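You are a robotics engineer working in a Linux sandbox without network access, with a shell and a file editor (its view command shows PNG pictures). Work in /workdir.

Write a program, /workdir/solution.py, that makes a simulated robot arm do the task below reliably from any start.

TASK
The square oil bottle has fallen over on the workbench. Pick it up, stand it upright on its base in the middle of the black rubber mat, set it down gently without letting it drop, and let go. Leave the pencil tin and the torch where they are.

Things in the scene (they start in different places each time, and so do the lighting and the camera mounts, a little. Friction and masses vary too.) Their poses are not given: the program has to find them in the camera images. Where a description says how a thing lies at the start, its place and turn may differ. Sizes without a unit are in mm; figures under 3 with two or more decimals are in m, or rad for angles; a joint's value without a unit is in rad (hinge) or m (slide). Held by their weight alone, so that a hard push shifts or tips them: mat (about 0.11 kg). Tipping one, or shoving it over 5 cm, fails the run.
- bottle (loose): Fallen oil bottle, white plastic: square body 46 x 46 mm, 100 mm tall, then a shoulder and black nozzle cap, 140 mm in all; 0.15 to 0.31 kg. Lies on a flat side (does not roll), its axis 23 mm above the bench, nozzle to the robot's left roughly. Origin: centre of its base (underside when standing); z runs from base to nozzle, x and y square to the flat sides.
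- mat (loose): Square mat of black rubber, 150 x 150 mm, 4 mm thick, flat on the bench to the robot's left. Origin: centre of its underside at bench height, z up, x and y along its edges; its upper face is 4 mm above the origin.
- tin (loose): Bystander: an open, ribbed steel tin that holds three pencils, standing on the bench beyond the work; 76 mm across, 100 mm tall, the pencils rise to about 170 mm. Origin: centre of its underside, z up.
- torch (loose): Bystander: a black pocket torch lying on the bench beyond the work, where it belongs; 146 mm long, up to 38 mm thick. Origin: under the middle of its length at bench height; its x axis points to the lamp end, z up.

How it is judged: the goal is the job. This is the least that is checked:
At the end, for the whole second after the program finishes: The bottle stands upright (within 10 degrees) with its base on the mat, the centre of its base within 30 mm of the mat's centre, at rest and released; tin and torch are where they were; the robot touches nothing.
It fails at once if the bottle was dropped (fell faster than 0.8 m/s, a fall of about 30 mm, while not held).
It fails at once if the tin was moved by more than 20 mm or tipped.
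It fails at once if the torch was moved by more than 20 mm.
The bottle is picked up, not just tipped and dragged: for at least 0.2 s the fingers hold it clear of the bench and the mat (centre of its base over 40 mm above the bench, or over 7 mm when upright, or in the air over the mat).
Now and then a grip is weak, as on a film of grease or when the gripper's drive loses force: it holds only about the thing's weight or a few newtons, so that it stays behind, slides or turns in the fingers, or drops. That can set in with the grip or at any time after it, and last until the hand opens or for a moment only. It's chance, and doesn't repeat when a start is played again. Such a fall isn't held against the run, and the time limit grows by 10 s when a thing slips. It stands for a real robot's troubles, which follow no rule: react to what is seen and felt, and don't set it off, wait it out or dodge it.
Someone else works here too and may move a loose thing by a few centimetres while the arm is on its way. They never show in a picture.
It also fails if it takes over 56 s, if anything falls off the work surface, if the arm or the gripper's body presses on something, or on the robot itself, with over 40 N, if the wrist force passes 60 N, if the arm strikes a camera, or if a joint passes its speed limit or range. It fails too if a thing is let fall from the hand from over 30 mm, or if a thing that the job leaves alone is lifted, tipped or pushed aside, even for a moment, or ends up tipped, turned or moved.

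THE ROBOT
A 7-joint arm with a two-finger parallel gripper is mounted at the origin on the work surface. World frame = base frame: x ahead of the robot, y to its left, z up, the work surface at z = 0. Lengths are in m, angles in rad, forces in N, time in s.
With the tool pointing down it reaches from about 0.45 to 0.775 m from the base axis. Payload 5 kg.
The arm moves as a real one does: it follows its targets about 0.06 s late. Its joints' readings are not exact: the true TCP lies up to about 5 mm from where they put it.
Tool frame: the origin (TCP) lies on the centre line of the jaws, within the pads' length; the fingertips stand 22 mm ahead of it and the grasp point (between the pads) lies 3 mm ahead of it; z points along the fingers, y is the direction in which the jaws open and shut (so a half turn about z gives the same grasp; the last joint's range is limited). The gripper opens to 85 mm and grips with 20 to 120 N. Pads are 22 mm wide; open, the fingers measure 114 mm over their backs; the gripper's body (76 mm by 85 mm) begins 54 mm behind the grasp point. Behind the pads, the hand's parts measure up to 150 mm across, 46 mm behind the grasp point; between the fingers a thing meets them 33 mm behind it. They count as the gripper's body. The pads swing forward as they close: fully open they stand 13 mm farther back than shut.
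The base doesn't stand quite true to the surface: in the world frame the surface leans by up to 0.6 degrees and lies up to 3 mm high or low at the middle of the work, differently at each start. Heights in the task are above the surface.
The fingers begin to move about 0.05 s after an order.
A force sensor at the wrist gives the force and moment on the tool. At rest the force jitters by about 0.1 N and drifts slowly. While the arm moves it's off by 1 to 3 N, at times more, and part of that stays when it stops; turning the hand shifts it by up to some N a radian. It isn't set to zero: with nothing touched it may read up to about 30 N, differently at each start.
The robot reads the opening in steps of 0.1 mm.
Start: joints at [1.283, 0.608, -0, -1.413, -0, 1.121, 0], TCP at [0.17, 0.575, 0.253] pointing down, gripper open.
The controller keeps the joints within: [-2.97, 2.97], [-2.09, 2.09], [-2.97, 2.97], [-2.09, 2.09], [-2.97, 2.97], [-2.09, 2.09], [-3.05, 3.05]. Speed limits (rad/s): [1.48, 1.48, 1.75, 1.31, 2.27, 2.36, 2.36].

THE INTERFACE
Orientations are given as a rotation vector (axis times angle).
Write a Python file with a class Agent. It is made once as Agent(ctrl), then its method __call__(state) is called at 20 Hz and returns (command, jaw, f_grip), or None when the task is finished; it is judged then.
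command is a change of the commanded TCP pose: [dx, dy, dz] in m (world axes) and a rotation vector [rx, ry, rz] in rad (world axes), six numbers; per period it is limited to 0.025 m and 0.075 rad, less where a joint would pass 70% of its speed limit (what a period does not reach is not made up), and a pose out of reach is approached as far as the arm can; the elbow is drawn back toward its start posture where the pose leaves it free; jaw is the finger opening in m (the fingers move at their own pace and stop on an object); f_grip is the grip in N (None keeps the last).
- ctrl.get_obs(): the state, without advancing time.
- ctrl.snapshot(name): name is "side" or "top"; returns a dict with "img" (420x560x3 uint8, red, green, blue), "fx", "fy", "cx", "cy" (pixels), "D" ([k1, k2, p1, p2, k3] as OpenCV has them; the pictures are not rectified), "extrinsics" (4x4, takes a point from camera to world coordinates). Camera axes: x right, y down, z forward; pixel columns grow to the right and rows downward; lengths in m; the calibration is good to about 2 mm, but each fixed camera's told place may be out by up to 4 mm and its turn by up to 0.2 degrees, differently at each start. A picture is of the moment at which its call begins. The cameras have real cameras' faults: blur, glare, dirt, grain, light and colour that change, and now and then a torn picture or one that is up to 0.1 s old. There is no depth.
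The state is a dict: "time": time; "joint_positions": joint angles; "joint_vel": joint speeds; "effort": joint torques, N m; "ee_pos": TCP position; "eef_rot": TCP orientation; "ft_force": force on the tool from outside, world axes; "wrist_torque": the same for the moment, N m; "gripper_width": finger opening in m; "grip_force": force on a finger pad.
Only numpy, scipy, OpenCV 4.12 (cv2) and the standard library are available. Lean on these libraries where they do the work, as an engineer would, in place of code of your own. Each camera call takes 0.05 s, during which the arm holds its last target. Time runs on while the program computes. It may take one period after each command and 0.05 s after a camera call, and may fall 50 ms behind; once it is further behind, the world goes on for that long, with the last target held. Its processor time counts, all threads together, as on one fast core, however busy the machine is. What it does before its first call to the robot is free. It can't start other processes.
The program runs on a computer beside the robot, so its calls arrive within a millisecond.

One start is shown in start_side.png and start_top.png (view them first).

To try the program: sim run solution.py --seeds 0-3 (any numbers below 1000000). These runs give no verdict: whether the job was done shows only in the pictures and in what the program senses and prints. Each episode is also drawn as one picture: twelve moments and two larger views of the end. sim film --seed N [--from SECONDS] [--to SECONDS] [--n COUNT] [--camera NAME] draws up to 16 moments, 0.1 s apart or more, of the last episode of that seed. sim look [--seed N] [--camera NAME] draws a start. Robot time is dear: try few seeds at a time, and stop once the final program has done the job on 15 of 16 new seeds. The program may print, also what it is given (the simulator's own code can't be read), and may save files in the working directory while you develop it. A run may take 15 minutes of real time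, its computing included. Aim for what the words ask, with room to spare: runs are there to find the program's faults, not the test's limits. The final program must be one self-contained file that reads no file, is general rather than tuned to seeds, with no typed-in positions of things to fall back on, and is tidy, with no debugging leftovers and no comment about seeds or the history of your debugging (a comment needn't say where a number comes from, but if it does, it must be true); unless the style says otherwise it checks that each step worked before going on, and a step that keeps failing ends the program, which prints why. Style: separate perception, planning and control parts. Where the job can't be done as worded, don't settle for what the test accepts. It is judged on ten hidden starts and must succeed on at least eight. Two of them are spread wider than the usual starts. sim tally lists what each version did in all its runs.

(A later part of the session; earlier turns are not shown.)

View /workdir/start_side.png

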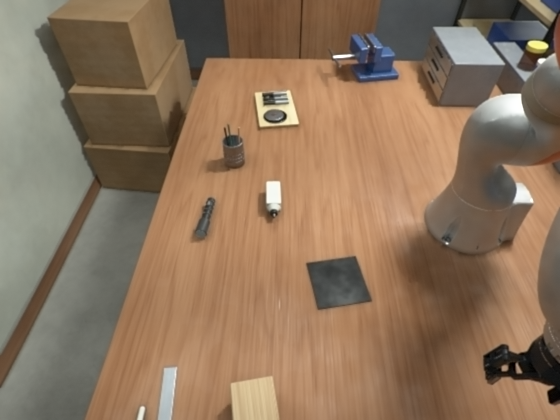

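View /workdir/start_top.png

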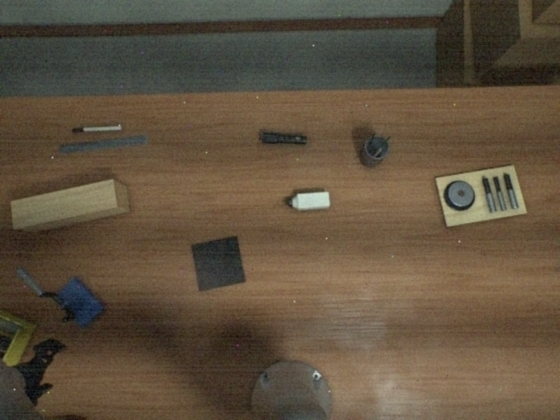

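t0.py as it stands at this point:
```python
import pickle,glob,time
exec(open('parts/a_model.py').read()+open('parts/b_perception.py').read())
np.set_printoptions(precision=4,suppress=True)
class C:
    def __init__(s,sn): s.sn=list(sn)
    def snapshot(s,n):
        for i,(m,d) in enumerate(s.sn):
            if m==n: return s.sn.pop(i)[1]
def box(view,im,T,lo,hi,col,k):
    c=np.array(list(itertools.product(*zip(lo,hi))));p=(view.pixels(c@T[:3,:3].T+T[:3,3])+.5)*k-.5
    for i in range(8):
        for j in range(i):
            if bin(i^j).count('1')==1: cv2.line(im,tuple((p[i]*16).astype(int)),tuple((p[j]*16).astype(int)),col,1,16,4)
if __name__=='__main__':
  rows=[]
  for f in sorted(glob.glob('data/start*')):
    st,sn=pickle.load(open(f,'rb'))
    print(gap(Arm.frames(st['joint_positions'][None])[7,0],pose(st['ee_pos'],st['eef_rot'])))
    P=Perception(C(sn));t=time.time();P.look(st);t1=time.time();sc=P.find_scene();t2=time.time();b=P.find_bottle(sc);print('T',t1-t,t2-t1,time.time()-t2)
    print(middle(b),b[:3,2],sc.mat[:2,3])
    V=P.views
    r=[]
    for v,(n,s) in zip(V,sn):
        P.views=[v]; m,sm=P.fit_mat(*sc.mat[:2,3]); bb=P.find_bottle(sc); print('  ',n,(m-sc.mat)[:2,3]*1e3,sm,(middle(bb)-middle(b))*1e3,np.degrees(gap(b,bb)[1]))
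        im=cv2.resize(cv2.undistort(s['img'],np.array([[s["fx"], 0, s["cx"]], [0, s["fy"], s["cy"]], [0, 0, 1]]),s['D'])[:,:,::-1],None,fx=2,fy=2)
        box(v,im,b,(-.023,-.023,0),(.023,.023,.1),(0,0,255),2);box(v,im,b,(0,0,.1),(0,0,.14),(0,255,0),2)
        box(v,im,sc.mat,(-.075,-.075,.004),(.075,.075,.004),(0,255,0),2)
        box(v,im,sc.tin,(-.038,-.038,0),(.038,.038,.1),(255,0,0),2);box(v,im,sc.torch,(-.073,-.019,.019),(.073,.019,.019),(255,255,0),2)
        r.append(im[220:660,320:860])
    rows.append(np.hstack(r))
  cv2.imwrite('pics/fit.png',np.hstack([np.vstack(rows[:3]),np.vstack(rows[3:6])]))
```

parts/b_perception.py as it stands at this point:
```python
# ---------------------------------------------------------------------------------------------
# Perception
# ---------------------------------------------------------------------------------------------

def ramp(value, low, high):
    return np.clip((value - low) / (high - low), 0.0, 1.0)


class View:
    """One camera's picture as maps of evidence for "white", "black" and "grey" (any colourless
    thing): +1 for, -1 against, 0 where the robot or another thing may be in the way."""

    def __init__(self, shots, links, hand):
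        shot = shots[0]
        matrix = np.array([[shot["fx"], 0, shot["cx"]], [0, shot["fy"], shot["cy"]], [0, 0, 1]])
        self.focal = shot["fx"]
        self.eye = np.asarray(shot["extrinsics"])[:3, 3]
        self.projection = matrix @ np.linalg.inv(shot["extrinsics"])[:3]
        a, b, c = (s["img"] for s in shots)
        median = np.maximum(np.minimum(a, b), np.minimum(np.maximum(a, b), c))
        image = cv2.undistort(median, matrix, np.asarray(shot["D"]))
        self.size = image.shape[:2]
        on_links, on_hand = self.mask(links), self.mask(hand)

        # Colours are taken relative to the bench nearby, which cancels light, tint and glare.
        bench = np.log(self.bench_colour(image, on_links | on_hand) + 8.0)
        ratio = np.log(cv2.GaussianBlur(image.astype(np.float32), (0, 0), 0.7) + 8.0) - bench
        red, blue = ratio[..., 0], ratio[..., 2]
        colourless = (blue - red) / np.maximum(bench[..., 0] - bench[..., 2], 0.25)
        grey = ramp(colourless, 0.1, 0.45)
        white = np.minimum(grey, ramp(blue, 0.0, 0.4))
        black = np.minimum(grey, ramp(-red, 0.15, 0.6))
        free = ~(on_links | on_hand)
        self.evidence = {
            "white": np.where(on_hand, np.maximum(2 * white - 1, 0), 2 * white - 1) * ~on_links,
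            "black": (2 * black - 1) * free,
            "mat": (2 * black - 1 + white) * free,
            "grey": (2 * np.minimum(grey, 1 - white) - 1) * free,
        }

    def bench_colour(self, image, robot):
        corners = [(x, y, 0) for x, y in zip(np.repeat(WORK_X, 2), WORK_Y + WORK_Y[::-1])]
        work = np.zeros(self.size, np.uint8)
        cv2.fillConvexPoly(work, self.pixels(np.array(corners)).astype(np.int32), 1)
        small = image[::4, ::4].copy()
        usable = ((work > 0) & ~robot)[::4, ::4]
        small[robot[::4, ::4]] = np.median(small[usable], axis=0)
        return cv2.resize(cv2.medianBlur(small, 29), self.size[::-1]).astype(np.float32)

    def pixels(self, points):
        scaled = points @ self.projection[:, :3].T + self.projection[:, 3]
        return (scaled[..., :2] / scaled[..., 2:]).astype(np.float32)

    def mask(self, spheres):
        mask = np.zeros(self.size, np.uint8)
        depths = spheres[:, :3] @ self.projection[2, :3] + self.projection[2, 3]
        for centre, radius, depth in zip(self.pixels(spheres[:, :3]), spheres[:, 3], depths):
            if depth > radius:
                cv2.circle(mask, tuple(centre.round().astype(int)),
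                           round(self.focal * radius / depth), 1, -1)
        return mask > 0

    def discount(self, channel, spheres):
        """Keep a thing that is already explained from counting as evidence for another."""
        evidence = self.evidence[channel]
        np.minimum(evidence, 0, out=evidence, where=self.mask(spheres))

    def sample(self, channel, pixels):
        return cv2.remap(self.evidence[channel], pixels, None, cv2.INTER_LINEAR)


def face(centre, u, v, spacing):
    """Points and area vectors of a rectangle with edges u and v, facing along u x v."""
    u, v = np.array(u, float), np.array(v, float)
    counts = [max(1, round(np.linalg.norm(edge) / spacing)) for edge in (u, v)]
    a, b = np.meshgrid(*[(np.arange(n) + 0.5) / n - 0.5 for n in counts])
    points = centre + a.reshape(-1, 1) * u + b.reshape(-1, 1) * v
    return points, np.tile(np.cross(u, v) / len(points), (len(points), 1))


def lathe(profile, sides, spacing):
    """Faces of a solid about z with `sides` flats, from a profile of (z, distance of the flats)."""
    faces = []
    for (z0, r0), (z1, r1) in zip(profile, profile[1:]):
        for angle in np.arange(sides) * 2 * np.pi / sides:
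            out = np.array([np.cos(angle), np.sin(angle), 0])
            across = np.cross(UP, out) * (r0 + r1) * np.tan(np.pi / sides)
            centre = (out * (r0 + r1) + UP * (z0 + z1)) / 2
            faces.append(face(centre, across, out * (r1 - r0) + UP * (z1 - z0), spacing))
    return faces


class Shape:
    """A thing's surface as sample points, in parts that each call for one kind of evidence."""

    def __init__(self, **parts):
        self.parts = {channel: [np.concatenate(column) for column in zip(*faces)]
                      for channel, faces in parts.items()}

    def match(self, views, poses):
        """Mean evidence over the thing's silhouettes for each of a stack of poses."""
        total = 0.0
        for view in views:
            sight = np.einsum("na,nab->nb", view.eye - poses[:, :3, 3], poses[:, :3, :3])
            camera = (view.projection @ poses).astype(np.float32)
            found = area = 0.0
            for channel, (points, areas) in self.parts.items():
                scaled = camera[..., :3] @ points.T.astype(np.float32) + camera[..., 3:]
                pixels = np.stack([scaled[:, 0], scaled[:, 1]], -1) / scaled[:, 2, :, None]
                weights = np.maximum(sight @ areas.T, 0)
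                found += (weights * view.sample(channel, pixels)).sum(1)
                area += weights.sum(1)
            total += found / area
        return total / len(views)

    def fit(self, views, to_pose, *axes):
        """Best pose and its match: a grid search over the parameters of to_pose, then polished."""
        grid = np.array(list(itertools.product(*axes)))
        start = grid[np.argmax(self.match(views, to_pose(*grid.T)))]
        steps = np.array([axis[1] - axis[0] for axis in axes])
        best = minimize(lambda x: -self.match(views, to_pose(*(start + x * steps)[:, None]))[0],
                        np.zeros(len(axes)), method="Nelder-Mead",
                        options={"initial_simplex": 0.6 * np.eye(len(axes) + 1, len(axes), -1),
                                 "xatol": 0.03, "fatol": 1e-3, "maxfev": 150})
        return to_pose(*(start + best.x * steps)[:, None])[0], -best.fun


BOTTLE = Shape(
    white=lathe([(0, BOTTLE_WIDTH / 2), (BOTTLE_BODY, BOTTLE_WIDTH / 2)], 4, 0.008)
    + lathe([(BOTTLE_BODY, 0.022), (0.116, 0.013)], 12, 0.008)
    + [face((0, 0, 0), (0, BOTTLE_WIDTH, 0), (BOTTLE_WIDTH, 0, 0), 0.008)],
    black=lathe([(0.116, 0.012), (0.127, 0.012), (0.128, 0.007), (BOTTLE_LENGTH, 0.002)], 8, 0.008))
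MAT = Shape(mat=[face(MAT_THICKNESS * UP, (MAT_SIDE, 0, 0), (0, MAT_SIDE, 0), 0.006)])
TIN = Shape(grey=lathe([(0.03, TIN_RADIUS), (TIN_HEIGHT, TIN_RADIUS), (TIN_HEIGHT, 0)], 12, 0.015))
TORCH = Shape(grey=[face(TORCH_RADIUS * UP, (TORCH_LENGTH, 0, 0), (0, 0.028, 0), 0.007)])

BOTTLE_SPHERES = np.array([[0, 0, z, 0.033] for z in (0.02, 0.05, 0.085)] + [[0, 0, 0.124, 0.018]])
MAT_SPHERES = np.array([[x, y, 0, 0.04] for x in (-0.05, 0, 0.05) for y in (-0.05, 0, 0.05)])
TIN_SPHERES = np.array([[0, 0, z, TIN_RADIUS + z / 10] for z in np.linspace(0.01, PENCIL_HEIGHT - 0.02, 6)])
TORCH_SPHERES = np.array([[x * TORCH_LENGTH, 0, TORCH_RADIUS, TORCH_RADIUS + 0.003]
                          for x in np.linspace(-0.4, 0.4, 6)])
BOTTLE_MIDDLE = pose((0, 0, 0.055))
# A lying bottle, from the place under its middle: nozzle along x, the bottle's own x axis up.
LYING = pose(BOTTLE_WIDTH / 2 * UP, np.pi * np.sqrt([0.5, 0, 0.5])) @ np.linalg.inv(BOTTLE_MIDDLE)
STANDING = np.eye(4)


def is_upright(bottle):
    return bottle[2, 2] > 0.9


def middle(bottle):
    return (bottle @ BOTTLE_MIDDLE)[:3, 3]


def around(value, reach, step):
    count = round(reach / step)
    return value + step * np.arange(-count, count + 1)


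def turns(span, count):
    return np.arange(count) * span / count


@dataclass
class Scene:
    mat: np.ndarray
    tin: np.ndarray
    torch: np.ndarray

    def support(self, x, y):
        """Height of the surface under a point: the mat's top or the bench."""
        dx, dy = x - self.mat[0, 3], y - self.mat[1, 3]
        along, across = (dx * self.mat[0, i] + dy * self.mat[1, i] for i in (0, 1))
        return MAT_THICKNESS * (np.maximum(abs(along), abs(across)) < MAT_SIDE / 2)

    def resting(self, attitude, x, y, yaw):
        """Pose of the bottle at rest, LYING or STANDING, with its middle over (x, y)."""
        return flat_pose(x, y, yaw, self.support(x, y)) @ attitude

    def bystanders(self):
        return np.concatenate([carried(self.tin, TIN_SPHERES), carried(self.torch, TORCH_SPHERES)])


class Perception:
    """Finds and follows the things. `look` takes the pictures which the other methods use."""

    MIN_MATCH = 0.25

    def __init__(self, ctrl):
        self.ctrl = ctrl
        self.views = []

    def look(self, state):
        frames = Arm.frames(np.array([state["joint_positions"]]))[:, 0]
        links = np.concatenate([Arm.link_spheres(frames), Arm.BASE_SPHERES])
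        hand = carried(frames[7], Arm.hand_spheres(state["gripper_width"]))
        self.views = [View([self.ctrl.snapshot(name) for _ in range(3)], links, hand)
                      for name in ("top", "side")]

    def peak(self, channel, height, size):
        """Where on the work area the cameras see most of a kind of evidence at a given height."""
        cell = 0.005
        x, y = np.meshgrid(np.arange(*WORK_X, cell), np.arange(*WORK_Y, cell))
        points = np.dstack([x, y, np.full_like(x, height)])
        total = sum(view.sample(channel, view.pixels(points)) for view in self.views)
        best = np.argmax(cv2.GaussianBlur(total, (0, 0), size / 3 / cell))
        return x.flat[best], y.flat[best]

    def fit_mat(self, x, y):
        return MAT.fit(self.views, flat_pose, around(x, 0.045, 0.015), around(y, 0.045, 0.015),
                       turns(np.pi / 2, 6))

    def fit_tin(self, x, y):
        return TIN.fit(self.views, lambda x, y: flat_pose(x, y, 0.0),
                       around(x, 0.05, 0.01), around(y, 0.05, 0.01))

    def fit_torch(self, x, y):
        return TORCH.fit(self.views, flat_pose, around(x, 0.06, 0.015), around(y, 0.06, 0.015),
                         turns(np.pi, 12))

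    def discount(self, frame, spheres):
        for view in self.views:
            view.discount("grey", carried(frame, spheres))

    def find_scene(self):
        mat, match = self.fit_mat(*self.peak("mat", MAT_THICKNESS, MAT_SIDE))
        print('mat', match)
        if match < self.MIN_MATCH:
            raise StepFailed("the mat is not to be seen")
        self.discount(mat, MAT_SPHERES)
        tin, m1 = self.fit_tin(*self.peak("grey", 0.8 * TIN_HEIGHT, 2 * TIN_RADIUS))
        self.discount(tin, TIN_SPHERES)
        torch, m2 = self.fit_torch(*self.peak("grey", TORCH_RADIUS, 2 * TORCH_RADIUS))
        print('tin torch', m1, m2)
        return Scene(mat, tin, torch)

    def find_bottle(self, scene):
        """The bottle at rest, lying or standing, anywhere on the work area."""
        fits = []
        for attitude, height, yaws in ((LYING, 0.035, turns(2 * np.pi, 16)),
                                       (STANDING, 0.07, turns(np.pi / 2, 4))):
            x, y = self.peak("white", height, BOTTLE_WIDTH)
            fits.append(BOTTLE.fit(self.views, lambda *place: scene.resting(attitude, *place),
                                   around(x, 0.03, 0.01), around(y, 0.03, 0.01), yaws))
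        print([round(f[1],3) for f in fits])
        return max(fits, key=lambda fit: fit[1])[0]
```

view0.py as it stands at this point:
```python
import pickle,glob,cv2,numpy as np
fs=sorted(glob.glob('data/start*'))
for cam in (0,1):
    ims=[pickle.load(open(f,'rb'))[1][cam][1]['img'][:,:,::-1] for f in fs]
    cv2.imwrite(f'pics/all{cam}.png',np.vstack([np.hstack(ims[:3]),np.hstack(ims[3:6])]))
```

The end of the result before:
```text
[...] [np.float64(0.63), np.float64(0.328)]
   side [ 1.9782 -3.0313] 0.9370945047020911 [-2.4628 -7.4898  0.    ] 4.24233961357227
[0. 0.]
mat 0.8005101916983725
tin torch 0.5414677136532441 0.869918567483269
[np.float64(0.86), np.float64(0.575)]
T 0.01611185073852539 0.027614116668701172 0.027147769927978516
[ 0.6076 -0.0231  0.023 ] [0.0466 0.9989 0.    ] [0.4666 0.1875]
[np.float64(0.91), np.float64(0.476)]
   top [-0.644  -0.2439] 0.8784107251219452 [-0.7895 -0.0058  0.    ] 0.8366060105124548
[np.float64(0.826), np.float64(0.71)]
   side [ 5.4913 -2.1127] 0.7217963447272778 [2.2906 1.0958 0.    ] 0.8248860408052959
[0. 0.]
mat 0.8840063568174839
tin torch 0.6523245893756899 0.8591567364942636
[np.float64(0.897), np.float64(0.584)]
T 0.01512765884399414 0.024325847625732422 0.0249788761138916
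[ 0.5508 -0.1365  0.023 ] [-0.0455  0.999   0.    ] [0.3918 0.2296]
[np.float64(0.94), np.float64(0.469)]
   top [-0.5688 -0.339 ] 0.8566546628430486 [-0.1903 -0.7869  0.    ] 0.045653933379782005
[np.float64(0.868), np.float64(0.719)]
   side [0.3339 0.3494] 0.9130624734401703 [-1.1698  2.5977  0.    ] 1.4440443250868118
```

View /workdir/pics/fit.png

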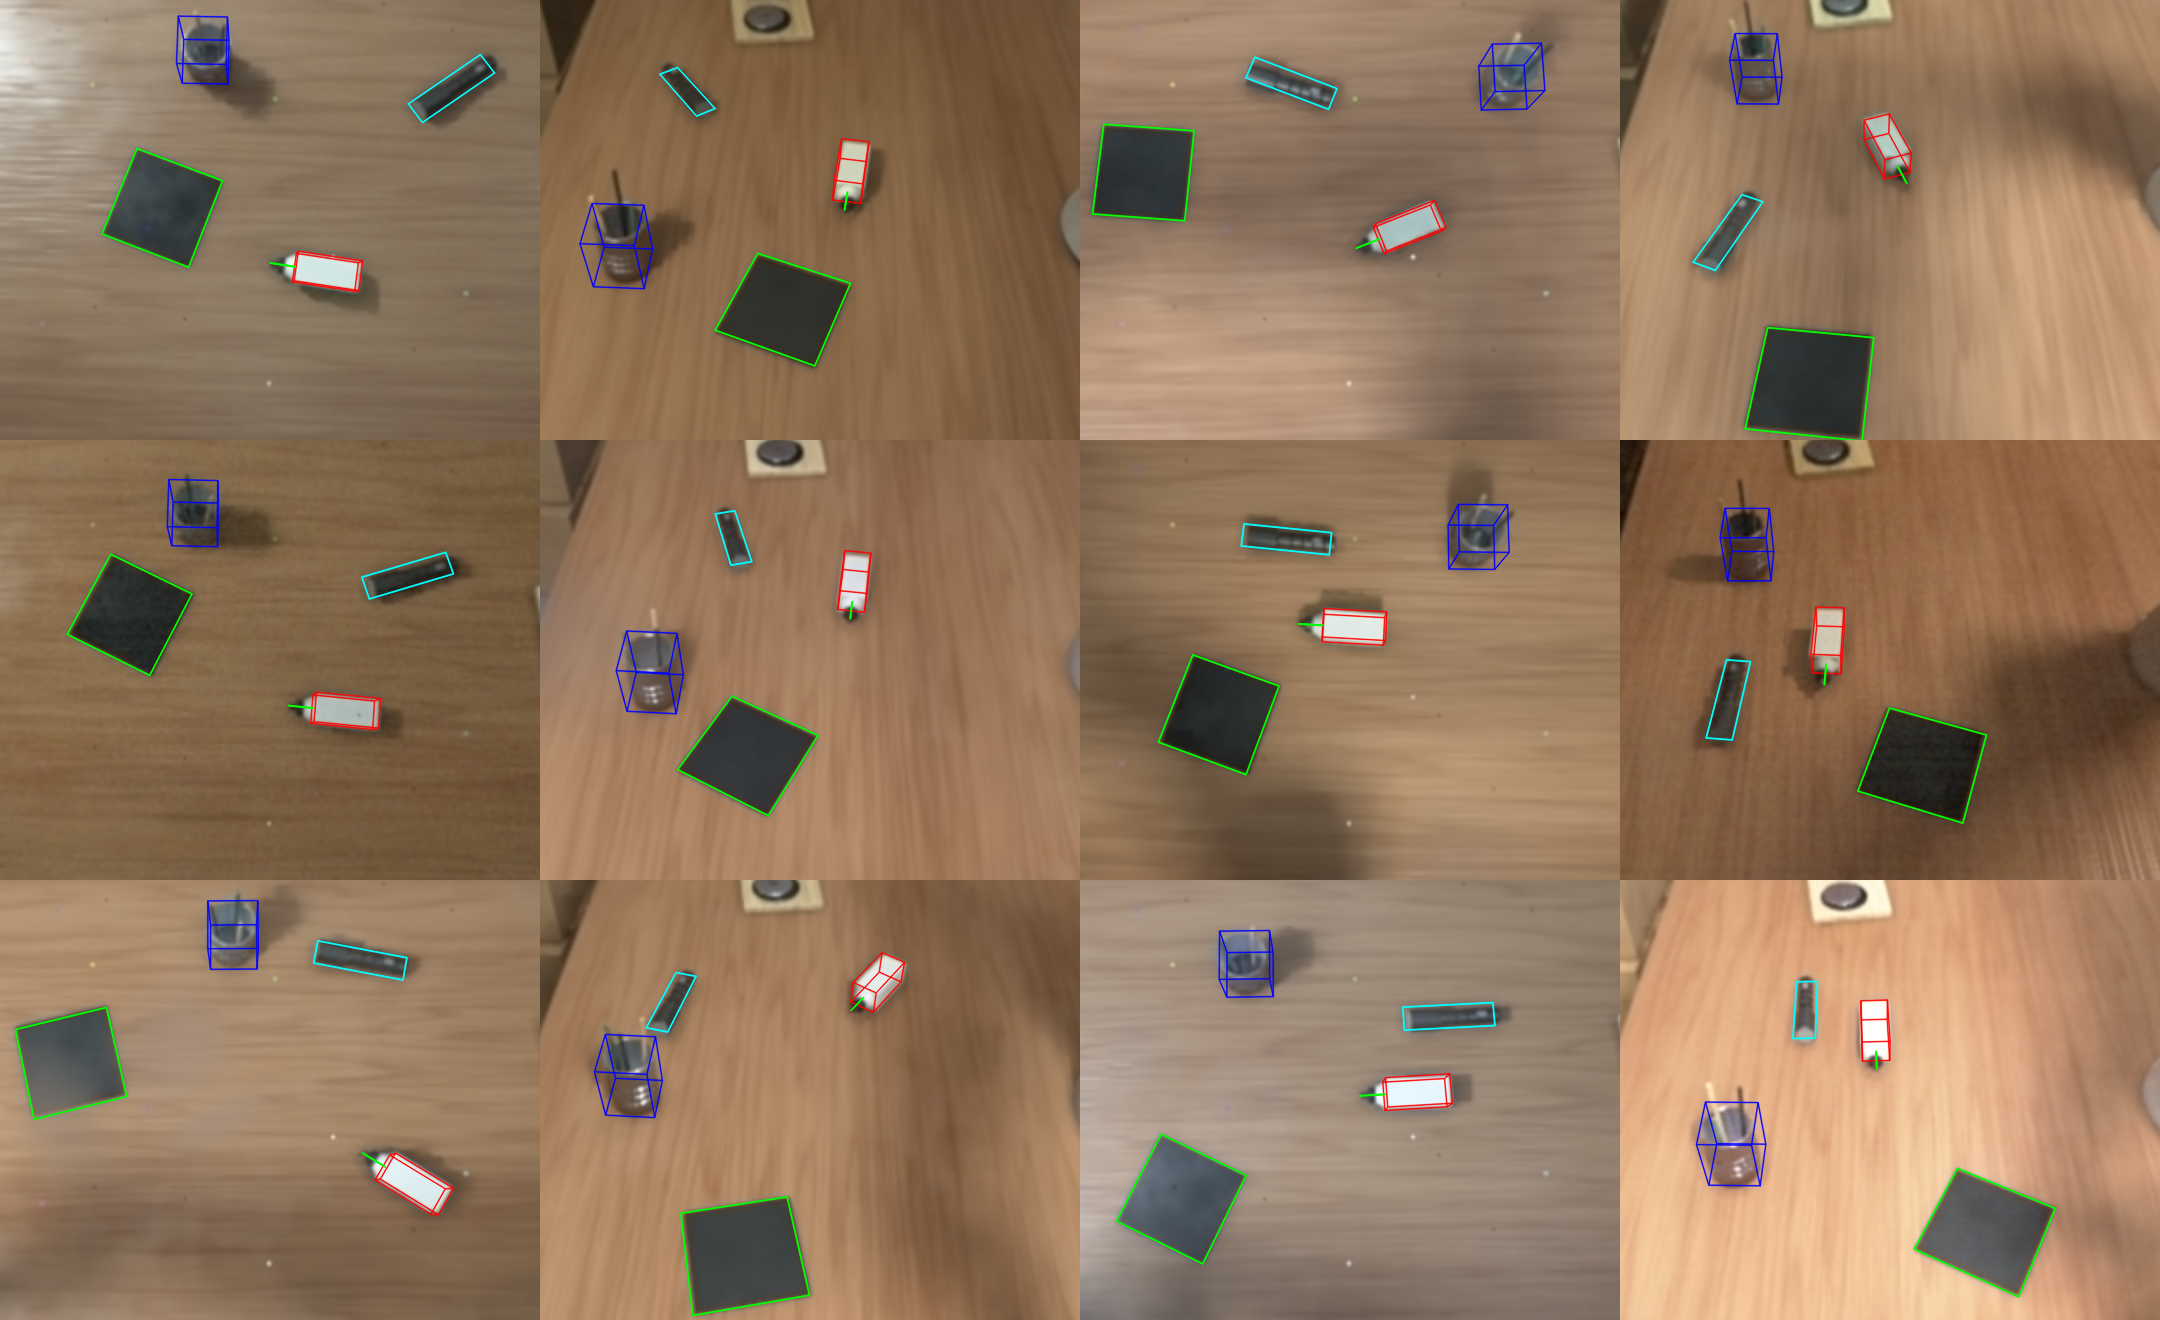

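```bash
cd /workdir; python3 - <<'E'
p='parts/b_perception.py'; s=open(p).read()
a=s.index('class Shape:'); b=s.index('    def fit(self, views')
s=s[:a]+'''class Part:
    """Surface points that call for one kind of evidence, unless a sphere of the thing hides them."""

    def __init__(self, channel, faces, screen=(0, 0, 0, 0)):
        self.channel = channel
        self.points, self.areas = (np.concatenate(column) for column in zip(*faces))
        self.to_screen = np.array(screen[:3]) - self.points
        self.hidden_from = np.sqrt(np.maximum((self.to_screen ** 2).sum(1) - screen[3] ** 2, 0))

    def weights(self, sight):
        """Area that each point shows along each of a stack of unit lines of sight."""
        return np.maximum(sight @ self.areas.T, 0) * (sight @ self.to_screen.T <= self.hidden_from)


class Shape:
    """A thing's surface, to be matched against views."""

    def __init__(self, *parts):
        self.parts = parts

    def match(self, views, poses):
        """Mean evidence over the thing's silhouettes for each of a stack of poses."""
        total = 0.0
        for view in views:
            sight = np.einsum("na,nab->nb", view.eye - poses[:, :3, 3], poses[:, :3, :3])
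            sight /= np.linalg.norm(sight, axis=1, keepdims=True)
            camera = (view.projection @ poses).astype(np.float32)
            found = area = 0.0
            for part in self.parts:
                scaled = camera[..., :3] @ part.points.T.astype(np.float32) + camera[..., 3:]
                pixels = np.stack([scaled[:, 0], scaled[:, 1]], -1) / scaled[:, 2, :, None]
                weights = part.weights(sight)
                found += (weights * view.sample(part.channel, pixels)).sum(1)
                area += weights.sum(1)
            total += found / area
        return total / len(views)

'''+s[b:]
a=s.index('BOTTLE = Shape('); b=s.index('BOTTLE_SPHERES =')
s=s[:a]+'''BOTTLE = Shape(
    Part("white", [face((0, 0, 0), (0, BOTTLE_WIDTH, 0), (BOTTLE_WIDTH, 0, 0), 0.008)]
         + lathe([(0, BOTTLE_WIDTH / 2), (BOTTLE_BODY, BOTTLE_WIDTH / 2)], 4, 0.008)
         + lathe([(BOTTLE_BODY, 0.024), (0.116, 0.013)], 12, 0.007), screen=(0, 0, 0.125, 0.013)),
    Part("black", lathe([(0.116, 0.012), (0.127, 0.012), (0.128, 0.007), (BOTTLE_LENGTH, 0.002)],
                        8, 0.007), screen=(0, 0, 0.09, 0.026)))
MAT = Shape(Part("mat", [face(MAT_THICKNESS * UP, (MAT_SIDE, 0, 0), (0, MAT_SIDE, 0), 0.006)]))
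TIN = Shape(Part("grey", lathe([(0.03, TIN_RADIUS), (TIN_HEIGHT, TIN_RADIUS), (TIN_HEIGHT, 0)],
                               12, 0.015)))
TORCH = Shape(Part("grey", [face(TORCH_RADIUS * UP, (TORCH_LENGTH, 0, 0), (0, 0.028, 0), 0.007)]))

'''+s[b:]
a=s.index('    def find_scene')
s=s[:a]+'''    def find_scene(self):
        mat, match = self.fit_mat(*self.peak("mat", MAT_THICKNESS, MAT_SIDE))
        if match < self.MIN_MATCH:
            raise StepFailed("the mat is not to be seen")
        self.discount(mat, MAT_SPHERES)
        tin, _ = self.fit_tin(*self.peak("grey", 0.8 * TIN_HEIGHT, 2 * TIN_RADIUS))
        self.discount(tin, TIN_SPHERES)
        torch, _ = self.fit_torch(*self.peak("grey", TORCH_RADIUS, 2 * TORCH_RADIUS))
        return Scene(mat, tin, torch)

    def follow_scene(self, scene):
        """The scene brought up to date; a thing that cannot be seen well keeps its last pose."""
        def follow(fit, last):
            found, match = fit(*last[:2, 3])
            return found if match > self.MIN_MATCH else last

        mat = follow(self.fit_mat, scene.mat)
        self.discount(mat, MAT_SPHERES)
        tin = follow(self.fit_tin, scene.tin)
        self.discount(tin, TIN_SPHERES)
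        return Scene(mat, tin, follow(self.fit_torch, scene.torch))

    def find_bottle(self, scene):
        """The bottle at rest, lying or standing, anywhere on the work area."""
        fits = []
        for attitude, height, yaws in ((LYING, 0.035, turns(2 * np.pi, 16)),
                                       (STANDING, 0.07, turns(np.pi / 2, 4))):
            x, y = self.peak("white", height, BOTTLE_WIDTH)
            fits.append(BOTTLE.fit(self.views, lambda *place: scene.resting(attitude, *place),
                                   around(x, 0.03, 0.01), around(y, 0.03, 0.01), yaws))
        bottle, match = max(fits, key=lambda fit: fit[1])
        print("DBG find", [round(f[1], 3) for f in fits], middle(bottle).round(4), bottle[:3, 2].round(3))
        if match < self.MIN_MATCH:
            raise StepFailed("the bottle is not to be seen")
        return bottle

    def find_held_bottle(self, tool, held):
        """The bottle's pose in the tool frame, given the last known one. Between flat pads it can
        only slide in their plane and turn about the jaws' axis."""
        def slipped(dx, dz, pitch):
            zero = np.zeros_like(dx)
            return tool @ pose(np.stack([dx, zero, dz], -1), np.stack([zero, pitch, zero], -1)) @ held

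        slide = around(0.0, 0.036, 0.012)
        bottle, match = BOTTLE.fit(self.views, slipped, slide, slide, around(0.0, 1.6, 0.2))
        seen = np.linalg.inv(tool) @ bottle
        print("DBG held", round(match, 3), BOTTLE.match(self.views, (tool @ held)[None]).round(3), difference(held @ BOTTLE_MIDDLE, seen @ BOTTLE_MIDDLE).round(4))
        if match < self.MIN_MATCH:
            raise StepFailed("the bottle is not to be seen in the hand")
        return seen


'''
open(p,'w').write(s)
E
cat > parts/c_plan.py <<'E'
# ---------------------------------------------------------------------------------------------
# Planning
# ---------------------------------------------------------------------------------------------

def tool_path(start, end, fractions):
    """Poses (fractions, n, 4, 4) between stacks of poses, swinging about the robot's base."""
    start, end = np.broadcast_arrays(start.reshape(-1, 4, 4), end.reshape(-1, 4, 4))
    first, last = (np.arctan2(p[:, 1, 3], p[:, 0, 3]) for p in (start, end))
    start, end = flat_pose(0, 0, -first) @ start, flat_pose(0, 0, -last) @ end
    s = np.asarray(fractions)[:, None]
    change = (s[..., None] * difference(start, end)).reshape(-1, 6)
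    path = pose(rotvec=change[:, 3:]).reshape(len(s), -1, 4, 4) @ start
    path[..., :3, 3] = start[:, :3, 3] + change[:, :3].reshape(len(s), -1, 3)
    return flat_pose(0, 0, (first + s * (last - first)).ravel()).reshape(path.shape) @ path


def backed_off(tool, distance=0.075):
    """Where the open hand is clear of the bottle: above it, or behind it if the hand lies flat."""
    ahead = tool[..., :3, 2]
    return pose(distance * np.where(ahead[..., 2:] < -0.7, UP, -ahead)) @ tool


def at_least(height, tool):
    result = tool.copy()
    result[..., 2, 3] = np.maximum(tool[..., 2, 3], height)
    return result


def clearance(spheres, obstacles):
    apart = np.linalg.norm(spheres[..., None, :3] - obstacles[:, :3], axis=-1)
    return (apart - spheres[..., 3:] - obstacles[:, 3]).min((-1, -2))


@dataclass
class Pick:
    route: list             # tool poses up to the one from which the hand closes in
    grasp: np.ndarray
    held: np.ndarray        # the bottle in the tool frame


@dataclass
class Place:
    route: list             # tool poses up to the one from which the bottle is lowered
    down: np.ndarray        # the tool when the bottle should touch
    upright: bool


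class Planner:
    """Tries candidate grasps and placements on the arm's model and returns the best."""

    # A grasp leans toward the nozzle, so that the hand still points downward, and the wrist is
    # clear of the bench, when the bottle stands. (lean, distance from the base, cost): the less
    # lean, the higher up the bottle has to be held.
    GRASPS = ((0.42, 0.060, 0.0), (0.30, 0.062, 0.5), (0.18, 0.068, 1.5))
    TURNING_GRASPS = ((0.0, 0.055, 0.0), (-0.2, 0.055, 0.5), (-0.4, 0.055, 1.0), (0.3, 0.055, 1.0))
    GRASP_OFFSET = 0.010        # TCP from the bottle's axis: room for both fingertips and palm
    TRAVEL_HEIGHT = 0.25        # of the empty hand
    CARRY_HEIGHT = 0.10
    HOVER = 0.025               # of the bottle before it is lowered
    CLUTTER_HEIGHT = 0.21       # assumed beside the work area
    STEPS = 10

    def __init__(self, posture):
        self.posture = posture

    def assess(self, joints, route, obstacles, opening, held=None):
        """Cost (infinite if it cannot be done) and final joints for a stack of routes."""
        fractions = np.linspace(0, 1, self.STEPS + 1)[1:]
        count = max(len(stop.reshape(-1, 4, 4)) for stop in route)
        joints = np.broadcast_to(joints, (count, 7))
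        stops = [Arm.frames(joints)[7], *route]
        path = np.concatenate([tool_path(a, b, fractions) for a, b in zip(stops, stops[1:])])
        track = Arm.follow(joints, path, self.posture)
        frames = Arm.frames(track.reshape(-1, 7)).reshape((8,) + path.shape)
        robot = np.concatenate([Arm.link_spheres(frames), carried(path, Arm.hand_spheres(opening))], -2)
        moving = robot if held is None else np.concatenate(
            [robot, carried(path @ held, BOTTLE_SPHERES)], -2)

        miss = np.linalg.norm(frames[7][..., :3, 3] - path[..., :3, 3], axis=-1).max(0)
        slack = (Arm.RANGE - abs(track)).min((0, 2))
        wrist_bend = abs(track[..., 5]).min(0)
        room = clearance(moving, obstacles).min(0)
        beside = (robot[..., 1] < WORK_Y[0] - 0.04) | (robot[..., 1] > WORK_Y[1] + 0.04)
        height = (robot[..., 2] - robot[..., 3] - self.CLUTTER_HEIGHT * beside).min((0, 2))
        travel = (abs(np.diff(track, axis=0, prepend=joints[None])) / Arm.SPEED).max(2).sum(0)

        cost = travel + 3 * ramp(slack, 0.25, 0) + 2 * ramp(wrist_bend, 0.7, 0) + 4 * ramp(room, 0.07, 0)
        possible = (miss < 0.004) & (slack > 0.02) & (wrist_bend > 0.15) & (room > 0.008) & (height > 0.003)
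        return np.where(possible, cost, np.inf), track[-1]

    def grasps(self, bottle, kinds):
        """Tool poses in the bottle's frame, with their costs."""
        sides = turns(2 * np.pi, 4) if is_upright(bottle) else [0.0]
        found = [(flat_pose(0, 0, side) @ pose((self.GRASP_OFFSET, 0, along), (0, -np.pi / 2 - lean, 0))
                  @ flat_pose(0, 0, flip), cost)
                 for (lean, along, cost), side, flip in itertools.product(kinds, sides, (0, np.pi))]
        return [np.array(column) for column in zip(*found)]

    def pick(self, joints, bottle, scene):
        """A grasp with which the bottle can be stood on the mat or, failing that, be turned."""
        tool = Arm.frames(joints[None])[7, 0]
        above = at_least(self.TRAVEL_HEIGHT, tool)
        azimuth = np.arctan2(tool[1, 3], tool[0, 3])
        unwound = flat_pose(0, 0, azimuth) @ pose((0.55, 0, self.TRAVEL_HEIGHT + 0.03), (np.pi, 0, 0))
        bystanders = scene.bystanders()
        obstacles = np.concatenate([bystanders, carried(bottle, BOTTLE_SPHERES)])
        for kinds, placing in ((self.GRASPS, self.stand), (self.TURNING_GRASPS, self.lay)):
            local, handicap = self.grasps(bottle, kinds)
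            grasps, held = bottle @ local, np.linalg.inv(local)
            ready = backed_off(grasps)
            over = at_least(self.TRAVEL_HEIGHT, ready)
            options = []
            for route in ([ready], [above, over, ready], [above, unwound, over, ready]):
                reach, at_ready = self.assess(joints, route, obstacles, Arm.OPEN)
                close, at_grasp = self.assess(at_ready, [grasps], bystanders, Arm.OPEN)
                costs = reach + close + handicap
                for i in np.argsort(costs)[:min(3, np.isfinite(costs).sum())]:
                    cost, place = placing(at_grasp[i], held[i], scene)
                    if place:
                        stops = [np.broadcast_to(stop, grasps.shape)[i] for stop in route]
                        options.append((costs[i] + cost, Pick(stops, grasps[i], held[i])))
                if options:
                    return min(options, key=lambda option: option[0])[1]
        raise StepFailed("the arm cannot take the bottle where it is")

    def best_place(self, joints, held, scene, targets, handicap):
        """Cost and Place for the best of a stack of bottle poses; no Place if none will do."""
        tool = Arm.frames(joints[None])[7, 0]
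        down = targets @ np.linalg.inv(held)
        hover = raised(down, self.HOVER)
        near = np.array([all(gap(tool, stop) < (0.08, 0.2)) for stop in hover])
        lifted = np.where(near[:, None, None], hover, at_least(self.CARRY_HEIGHT, tool))
        arrived = np.where(near[:, None, None], hover, at_least(self.CARRY_HEIGHT, hover))
        bystanders = scene.bystanders()
        carry, at_down = self.assess(joints, [lifted, arrived, down], bystanders, BOTTLE_WIDTH, held)
        leave, _ = self.assess(at_down, [backed_off(down)], bystanders, Arm.OPEN)
        costs = carry + leave + handicap - 2.0 * near
        i = np.argmin(costs)
        if np.isinf(costs[i]):
            return np.inf, None
        return costs[i], Place([lifted[i], arrived[i], hover[i]], down[i], is_upright(targets[i]))

    def stand(self, joints, held, scene):
        """Stand the bottle on the middle of the mat, turned whichever way suits the arm."""
        across = (Arm.frames(joints[None])[7, 0] @ held)[:3, 1]
        yaws = np.arctan2(-across[0], across[1]) + turns(2 * np.pi, 24)
        return self.best_place(joints, held, scene, scene.resting(STANDING, *scene.mat[:2, 3], yaws), 0.0)

    def lay(self, joints, held, scene):
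        """Lay the bottle down nearby, in easy reach and with its nozzle across the arm's direction."""
        x, y, _ = middle(Arm.frames(joints[None])[7, 0] @ held)
        swing, radius, yaw = np.array(list(itertools.product((0, -0.3), (0.53, 0.59), (1.3, -1.3)))).T
        azimuth = np.arctan2(y, x) + swing
        x, y = radius * np.cos(azimuth), radius * np.sin(azimuth)
        faces = [scene.resting(LYING @ flat_pose(0, 0, roll), x, y, azimuth + yaw) for roll in (0, np.pi)]
        return self.best_place(joints, held, scene, np.concatenate(faces), 0.0)


E
cat > parts/d_control.py <<'E'
# ---------------------------------------------------------------------------------------------
# Control
# ---------------------------------------------------------------------------------------------

class Control:
    """Motions as generators that yield one command per period."""

    GRIP = 45.0
    JOINT_SHARE = 0.55          # of the joints' speed limits
    BUMP = 15.0                 # change of wrist force that stops a move in free space
    TOUCH = 5.0                 # rise of wrist force that counts as contact in a slow move

    def __init__(self, ctrl, posture):
        self.ctrl = ctrl
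        self.posture = posture
        self.jaw = Arm.OPEN
        self.grip_width = None  # the opening at which the bottle was gripped

    @property
    def state(self):
        return self.ctrl.get_obs()

    @property
    def joints(self):
        return np.array(self.state["joint_positions"])

    @property
    def tool(self):
        state = self.state
        return pose(state["ee_pos"], state["eef_rot"])

    @property
    def force(self):
        return np.array(self.state["ft_force"])

    @property
    def opening(self):
        return self.state["gripper_width"]

    def step(self, change=(0,) * 6):
        yield np.array(change, float), self.jaw, self.GRIP

    def settle(self):
        for count in range(12):
            yield from self.step()
            if count >= 2 and np.max(np.abs(self.state["joint_vel"])) < 0.01:
                return

    def check_grip(self):
        if self.grip_width is not None and abs(self.opening - self.grip_width) > 0.004:
            self.grip_width = None
            raise StepFailed("the bottle slipped from between the pads")

    def follow(self, path, stop):
        """Send a path, one pose per period. Returns True if `stop` cut it short."""
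        for start, end in zip(path, path[1:]):
            yield from self.step(difference(start, end))
            if stop():
                yield from self.step(difference(end, self.tool))
                yield from self.settle()
                return True
        yield from self.settle()
        return False

    def move(self, goal, speed=0.4, bump=BUMP):
        """Go to a pose on a smooth speed profile; fails on a knock or when the grip is lost."""
        for _ in range(3):
            start, rest = self.tool, self.force
            distance, angle = gap(start, goal)
            if distance < 0.001 and angle < 0.005:
                return
            samples = tool_path(start, goal, np.linspace(0, 1, 11))
            track = Arm.follow(self.joints[None], samples, self.posture)
            joint_time = 10 * np.max(abs(np.diff(track, axis=0)) / Arm.SPEED) / self.JOINT_SHARE
            duration = max(np.pi / 2 * max(joint_time, distance / speed, angle / 1.1),
                           2.2 * np.sqrt(distance), 0.15)
            phase = np.linspace(0, np.pi, int(np.ceil(duration / PERIOD)) + 1)
            path = tool_path(start, goal, (1 - np.cos(phase)) / 2)[:, 0]

            def knocked():
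                self.check_grip()
                return np.linalg.norm(self.force - rest) > bump

            if (yield from self.follow(path, knocked)):
                raise StepFailed("the hand met something on its way")
        if any(gap(self.tool, goal) > (0.004, 0.03)):
            raise StepFailed("the arm did not get where it was sent")

    def lower(self, depth, speed=0.012):
        """Go straight down until something is touched. Returns whether it was."""
        start, rest = self.tool, self.force[2]
        path = [raised(start, -d) for d in np.arange(0, depth, speed * PERIOD)]
        return (yield from self.follow(path, lambda: self.force[2] - rest > self.TOUCH))

    def set_jaw(self, opening):
        """Move the fingers and wait until they have stopped."""
        self.jaw = opening
        widths = []
        while len(widths) < 40 and (len(widths) < 6 or np.ptp(widths[-3:]) > 0.0003):
            yield from self.step()
            widths.append(self.opening)

    def grip(self):
        yield from self.set_jaw(0.0)
        if abs(self.opening - BOTTLE_WIDTH) > 0.004:
            raise StepFailed(f"the fingers closed to {1000 * self.opening:.0f} mm, not on the bottle's flats")
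        self.grip_width = self.opening

    def release(self):
        self.grip_width = None
        yield from self.set_jaw(Arm.OPEN)
        if self.opening < Arm.OPEN - 0.01:
            raise StepFailed("the fingers did not open")


E
cat > parts/e_agent.py <<'E'
# ---------------------------------------------------------------------------------------------
# The job
# ---------------------------------------------------------------------------------------------

class Agent:
    ATTEMPTS = 1

    def __init__(self, ctrl):
        self.home = np.array(ctrl.get_obs()["joint_positions"])
        self.perception = Perception(ctrl)
        self.planner = Planner(self.home)
        self.control = Control(ctrl, self.home)
        self.scene = None
        self.held = None
        self.script = self.run()

    def __call__(self, state):
        return next(self.script, None)

    def say(self, text):
        print(f"{self.control.state['time']:5.1f} s  {text}")

    def look(self):
        self.perception.look(self.control.state)
        self.scene = (self.perception.find_scene() if self.scene is None
                      else self.perception.follow_scene(self.scene))
        print("DBG scene", self.scene.mat[:2, 3].round(4), self.scene.tin[:2, 3].round(4), self.scene.torch[:2, 3].round(4))

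    def run(self):
        c = self.control
        self.look()
        bottle = self.perception.find_bottle(self.scene)
        pick = self.planner.pick(c.joints, bottle, self.scene)
        self.say("planned")
        for stop in pick.route:
            yield from c.move(stop)
        self.look()
        b2 = self.perception.find_bottle(self.scene)
        if gap(b2 @ BOTTLE_MIDDLE, bottle @ BOTTLE_MIDDLE)[0] > 0.01:
            pick = self.planner.pick(c.joints, b2, self.scene)
            for stop in pick.route:
                yield from c.move(stop)
        self.say("ready")
        yield from c.move(pick.grasp, 0.08)
        self.look()
        self.perception.find_bottle(self.scene)
        yield from c.grip()
        self.say("gripped")
        self.look()
        self.perception.find_held_bottle(c.tool, pick.held)
        _, place = self.planner.stand(c.joints, pick.held, self.scene)
        for stop in place.route:
            yield from c.move(stop)
            self.say("at")
            self.look()
            self.perception.find_held_bottle(c.tool, pick.held)
        t = yield from c.lower(0.037)
        self.say(f"touch {t} {c.tool[2,3]-place.down[2,3]}")
        self.look()
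        self.perception.find_held_bottle(c.tool, pick.held)
        yield from c.release()
        yield from c.move(backed_off(c.tool))
        self.look()
        self.perception.find_bottle(self.scene)
        yield from c.move(at_least(0.25, c.tool))
        self.look()
        self.perception.find_bottle(self.scene)
        self.say("end")
E
cat > rec.py <<'E'


# ---- development recorder (not part of the solution)
import pickle as _pk, os as _os, traceback as _tb
_Agent = Agent
class _Ctrl:
    def __init__(s, c): s.c=c; s.shots=[]
    def get_obs(s): return s.c.get_obs()
    def snapshot(s, n):
        st=s.c.get_obs(); d=s.c.snapshot(n); s.shots.append((n,d,st)); return d
class Agent:
    def __init__(s, ctrl):
        s.c=_Ctrl(ctrl); s.a=_Agent(s.c); s.log=[]
    def __call__(s, st):
        try: r=s.a(st)
        except Exception: print(_tb.format_exc()); r=None
        s.log.append((st,r))
        if r is None or (st['time']>55 and len(s.log)%20==0):
            f='data/run_%s_%.4f.pkl'%('TAG',abs(s.log[0][0]['ft_force'][0]))
            _pk.dump((s.log,s.c.shots),open(f,'wb')); print('saved',f)
        return r
E
cat > mk.sh <<'E'
cat parts/*.py > cand.py; (cat cand.py; sed "s/TAG/$1/" rec.py) > dev.py
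E
sh mk.sh a; cat > t1.py <<'E'
import pickle,glob,time
from cand import *
from t0 import C
np.set_printoptions(precision=3,suppress=True)
for f in sorted(glob.glob('data/start*')):
    st,sn=pickle.load(open(f,'rb'))
    P=Perception(C(sn));P.look(st);sc=P.find_scene();b=P.find_bottle(sc)
    q=st['joint_positions'];pl=Planner(q);t=time.time();pk=pl.pick(q,b,sc);print(time.time()-t,len(pk.route),pk.grasp[:3,2],pk.grasp[:3,3])
    c,q1=pl.assess(q,pk.route+[pk.grasp],sc.bystanders(),.085);print(c,q1)
    c,p=pl.stand(q1[0],pk.held,sc);c,q2=pl.assess(q1,p.route+[p.down],sc.bystanders(),.046);print(c,q2,p.down[:3,2],p.down[:3,3])
E
python3 t1.py
```

```text
DBG find [np.float64(0.881), np.float64(0.597)] [ 0.453 -0.099  0.023] [0.124 0.992 0.   ]
0.13355684280395508 1 [-0.051 -0.405 -0.913] [ 0.454 -0.094  0.033]
[2.062] [[ 0.714  1.076 -0.886 -1.91   0.644  0.599  1.256]]
[2.107] [[-0.135  1.111 -0.076 -1.643  1.393  1.263  0.406]] [ 0.113  0.906 -0.408] [0.55  0.15  0.064]
DBG find [np.float64(0.89), np.float64(0.626)] [ 0.475 -0.152  0.023] [0.075 0.997 0.   ]
0.12024474143981934 1 [-0.03  -0.407 -0.913] [ 0.476 -0.147  0.033]
[1.528] [[ 0.571  1.074 -0.861 -1.858  0.625  0.555  1.13 ]]
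[1.926] [[ 0.914  1.332 -0.418 -1.135 -0.726  1.224 -0.85 ]] [ 0.396 -0.823 -0.408] [0.624 0.197 0.064]
DBG find [np.float64(0.878), np.float64(0.484)] [ 0.422 -0.254  0.023] [0.524 0.852 0.   ]
0.1278538703918457 1 [-0.214 -0.347 -0.913] [ 0.425 -0.249  0.033]
[0.779] [[ 0.35   1.132 -0.917 -1.79   0.643  0.717  1.353]]
[0.73] [[ 0.024  1.122  0.033 -1.6    1.678  1.03   0.456]] [ 0.261  0.875 -0.408] [0.613 0.269 0.064]
DBG find [np.float64(0.671), np.float64(0.394)] [ 0.533 -0.116  0.023] [-0.359  0.933  0.   ]
0.11996912956237793 1 [ 0.147 -0.381 -0.913] [ 0.532 -0.111  0.033]
[1.937] [[ 0.131  0.841 -0.183 -1.841 -0.699  0.407 -1.282]]
[1.896] [[-0.357  1.478  0.856 -1.138  0.326  0.935 -2.009]] [-0.096  0.908 -0.408] [0.638 0.297 0.064]
DBG find [np.float64(0.842), np.float64(0.579)] [ 0.608 -0.024  0.023] [0.046 0.999 0.   ]
0.13350629806518555 3 [-0.019 -0.407 -0.913] [ 0.608 -0.019  0.033]
[1.383] [[ 0.628  1.188 -0.802 -1.41   0.433  0.864  1.518]]
[0.668] [[-0.051  1.113 -0.107 -1.644  1.169  1.378  0.345]] [-0.195  0.892 -0.408] [0.469 0.178 0.064]
DBG find [np.float64(0.884), np.float64(0.582)] [ 0.551 -0.136  0.023] [-0.036  0.999  0.   ]
0.1217656135559082 1 [ 0.015 -0.407 -0.913] [ 0.551 -0.131  0.033]
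[2.88] [[ 0.105  0.909 -0.19  -1.666 -0.484  0.611 -1.214]]
[1.689] [[-0.577  1.367  0.833 -1.631  0.101  1.055 -2.202]] [-0.485  0.774 -0.408] [0.397 0.221 0.064]
```

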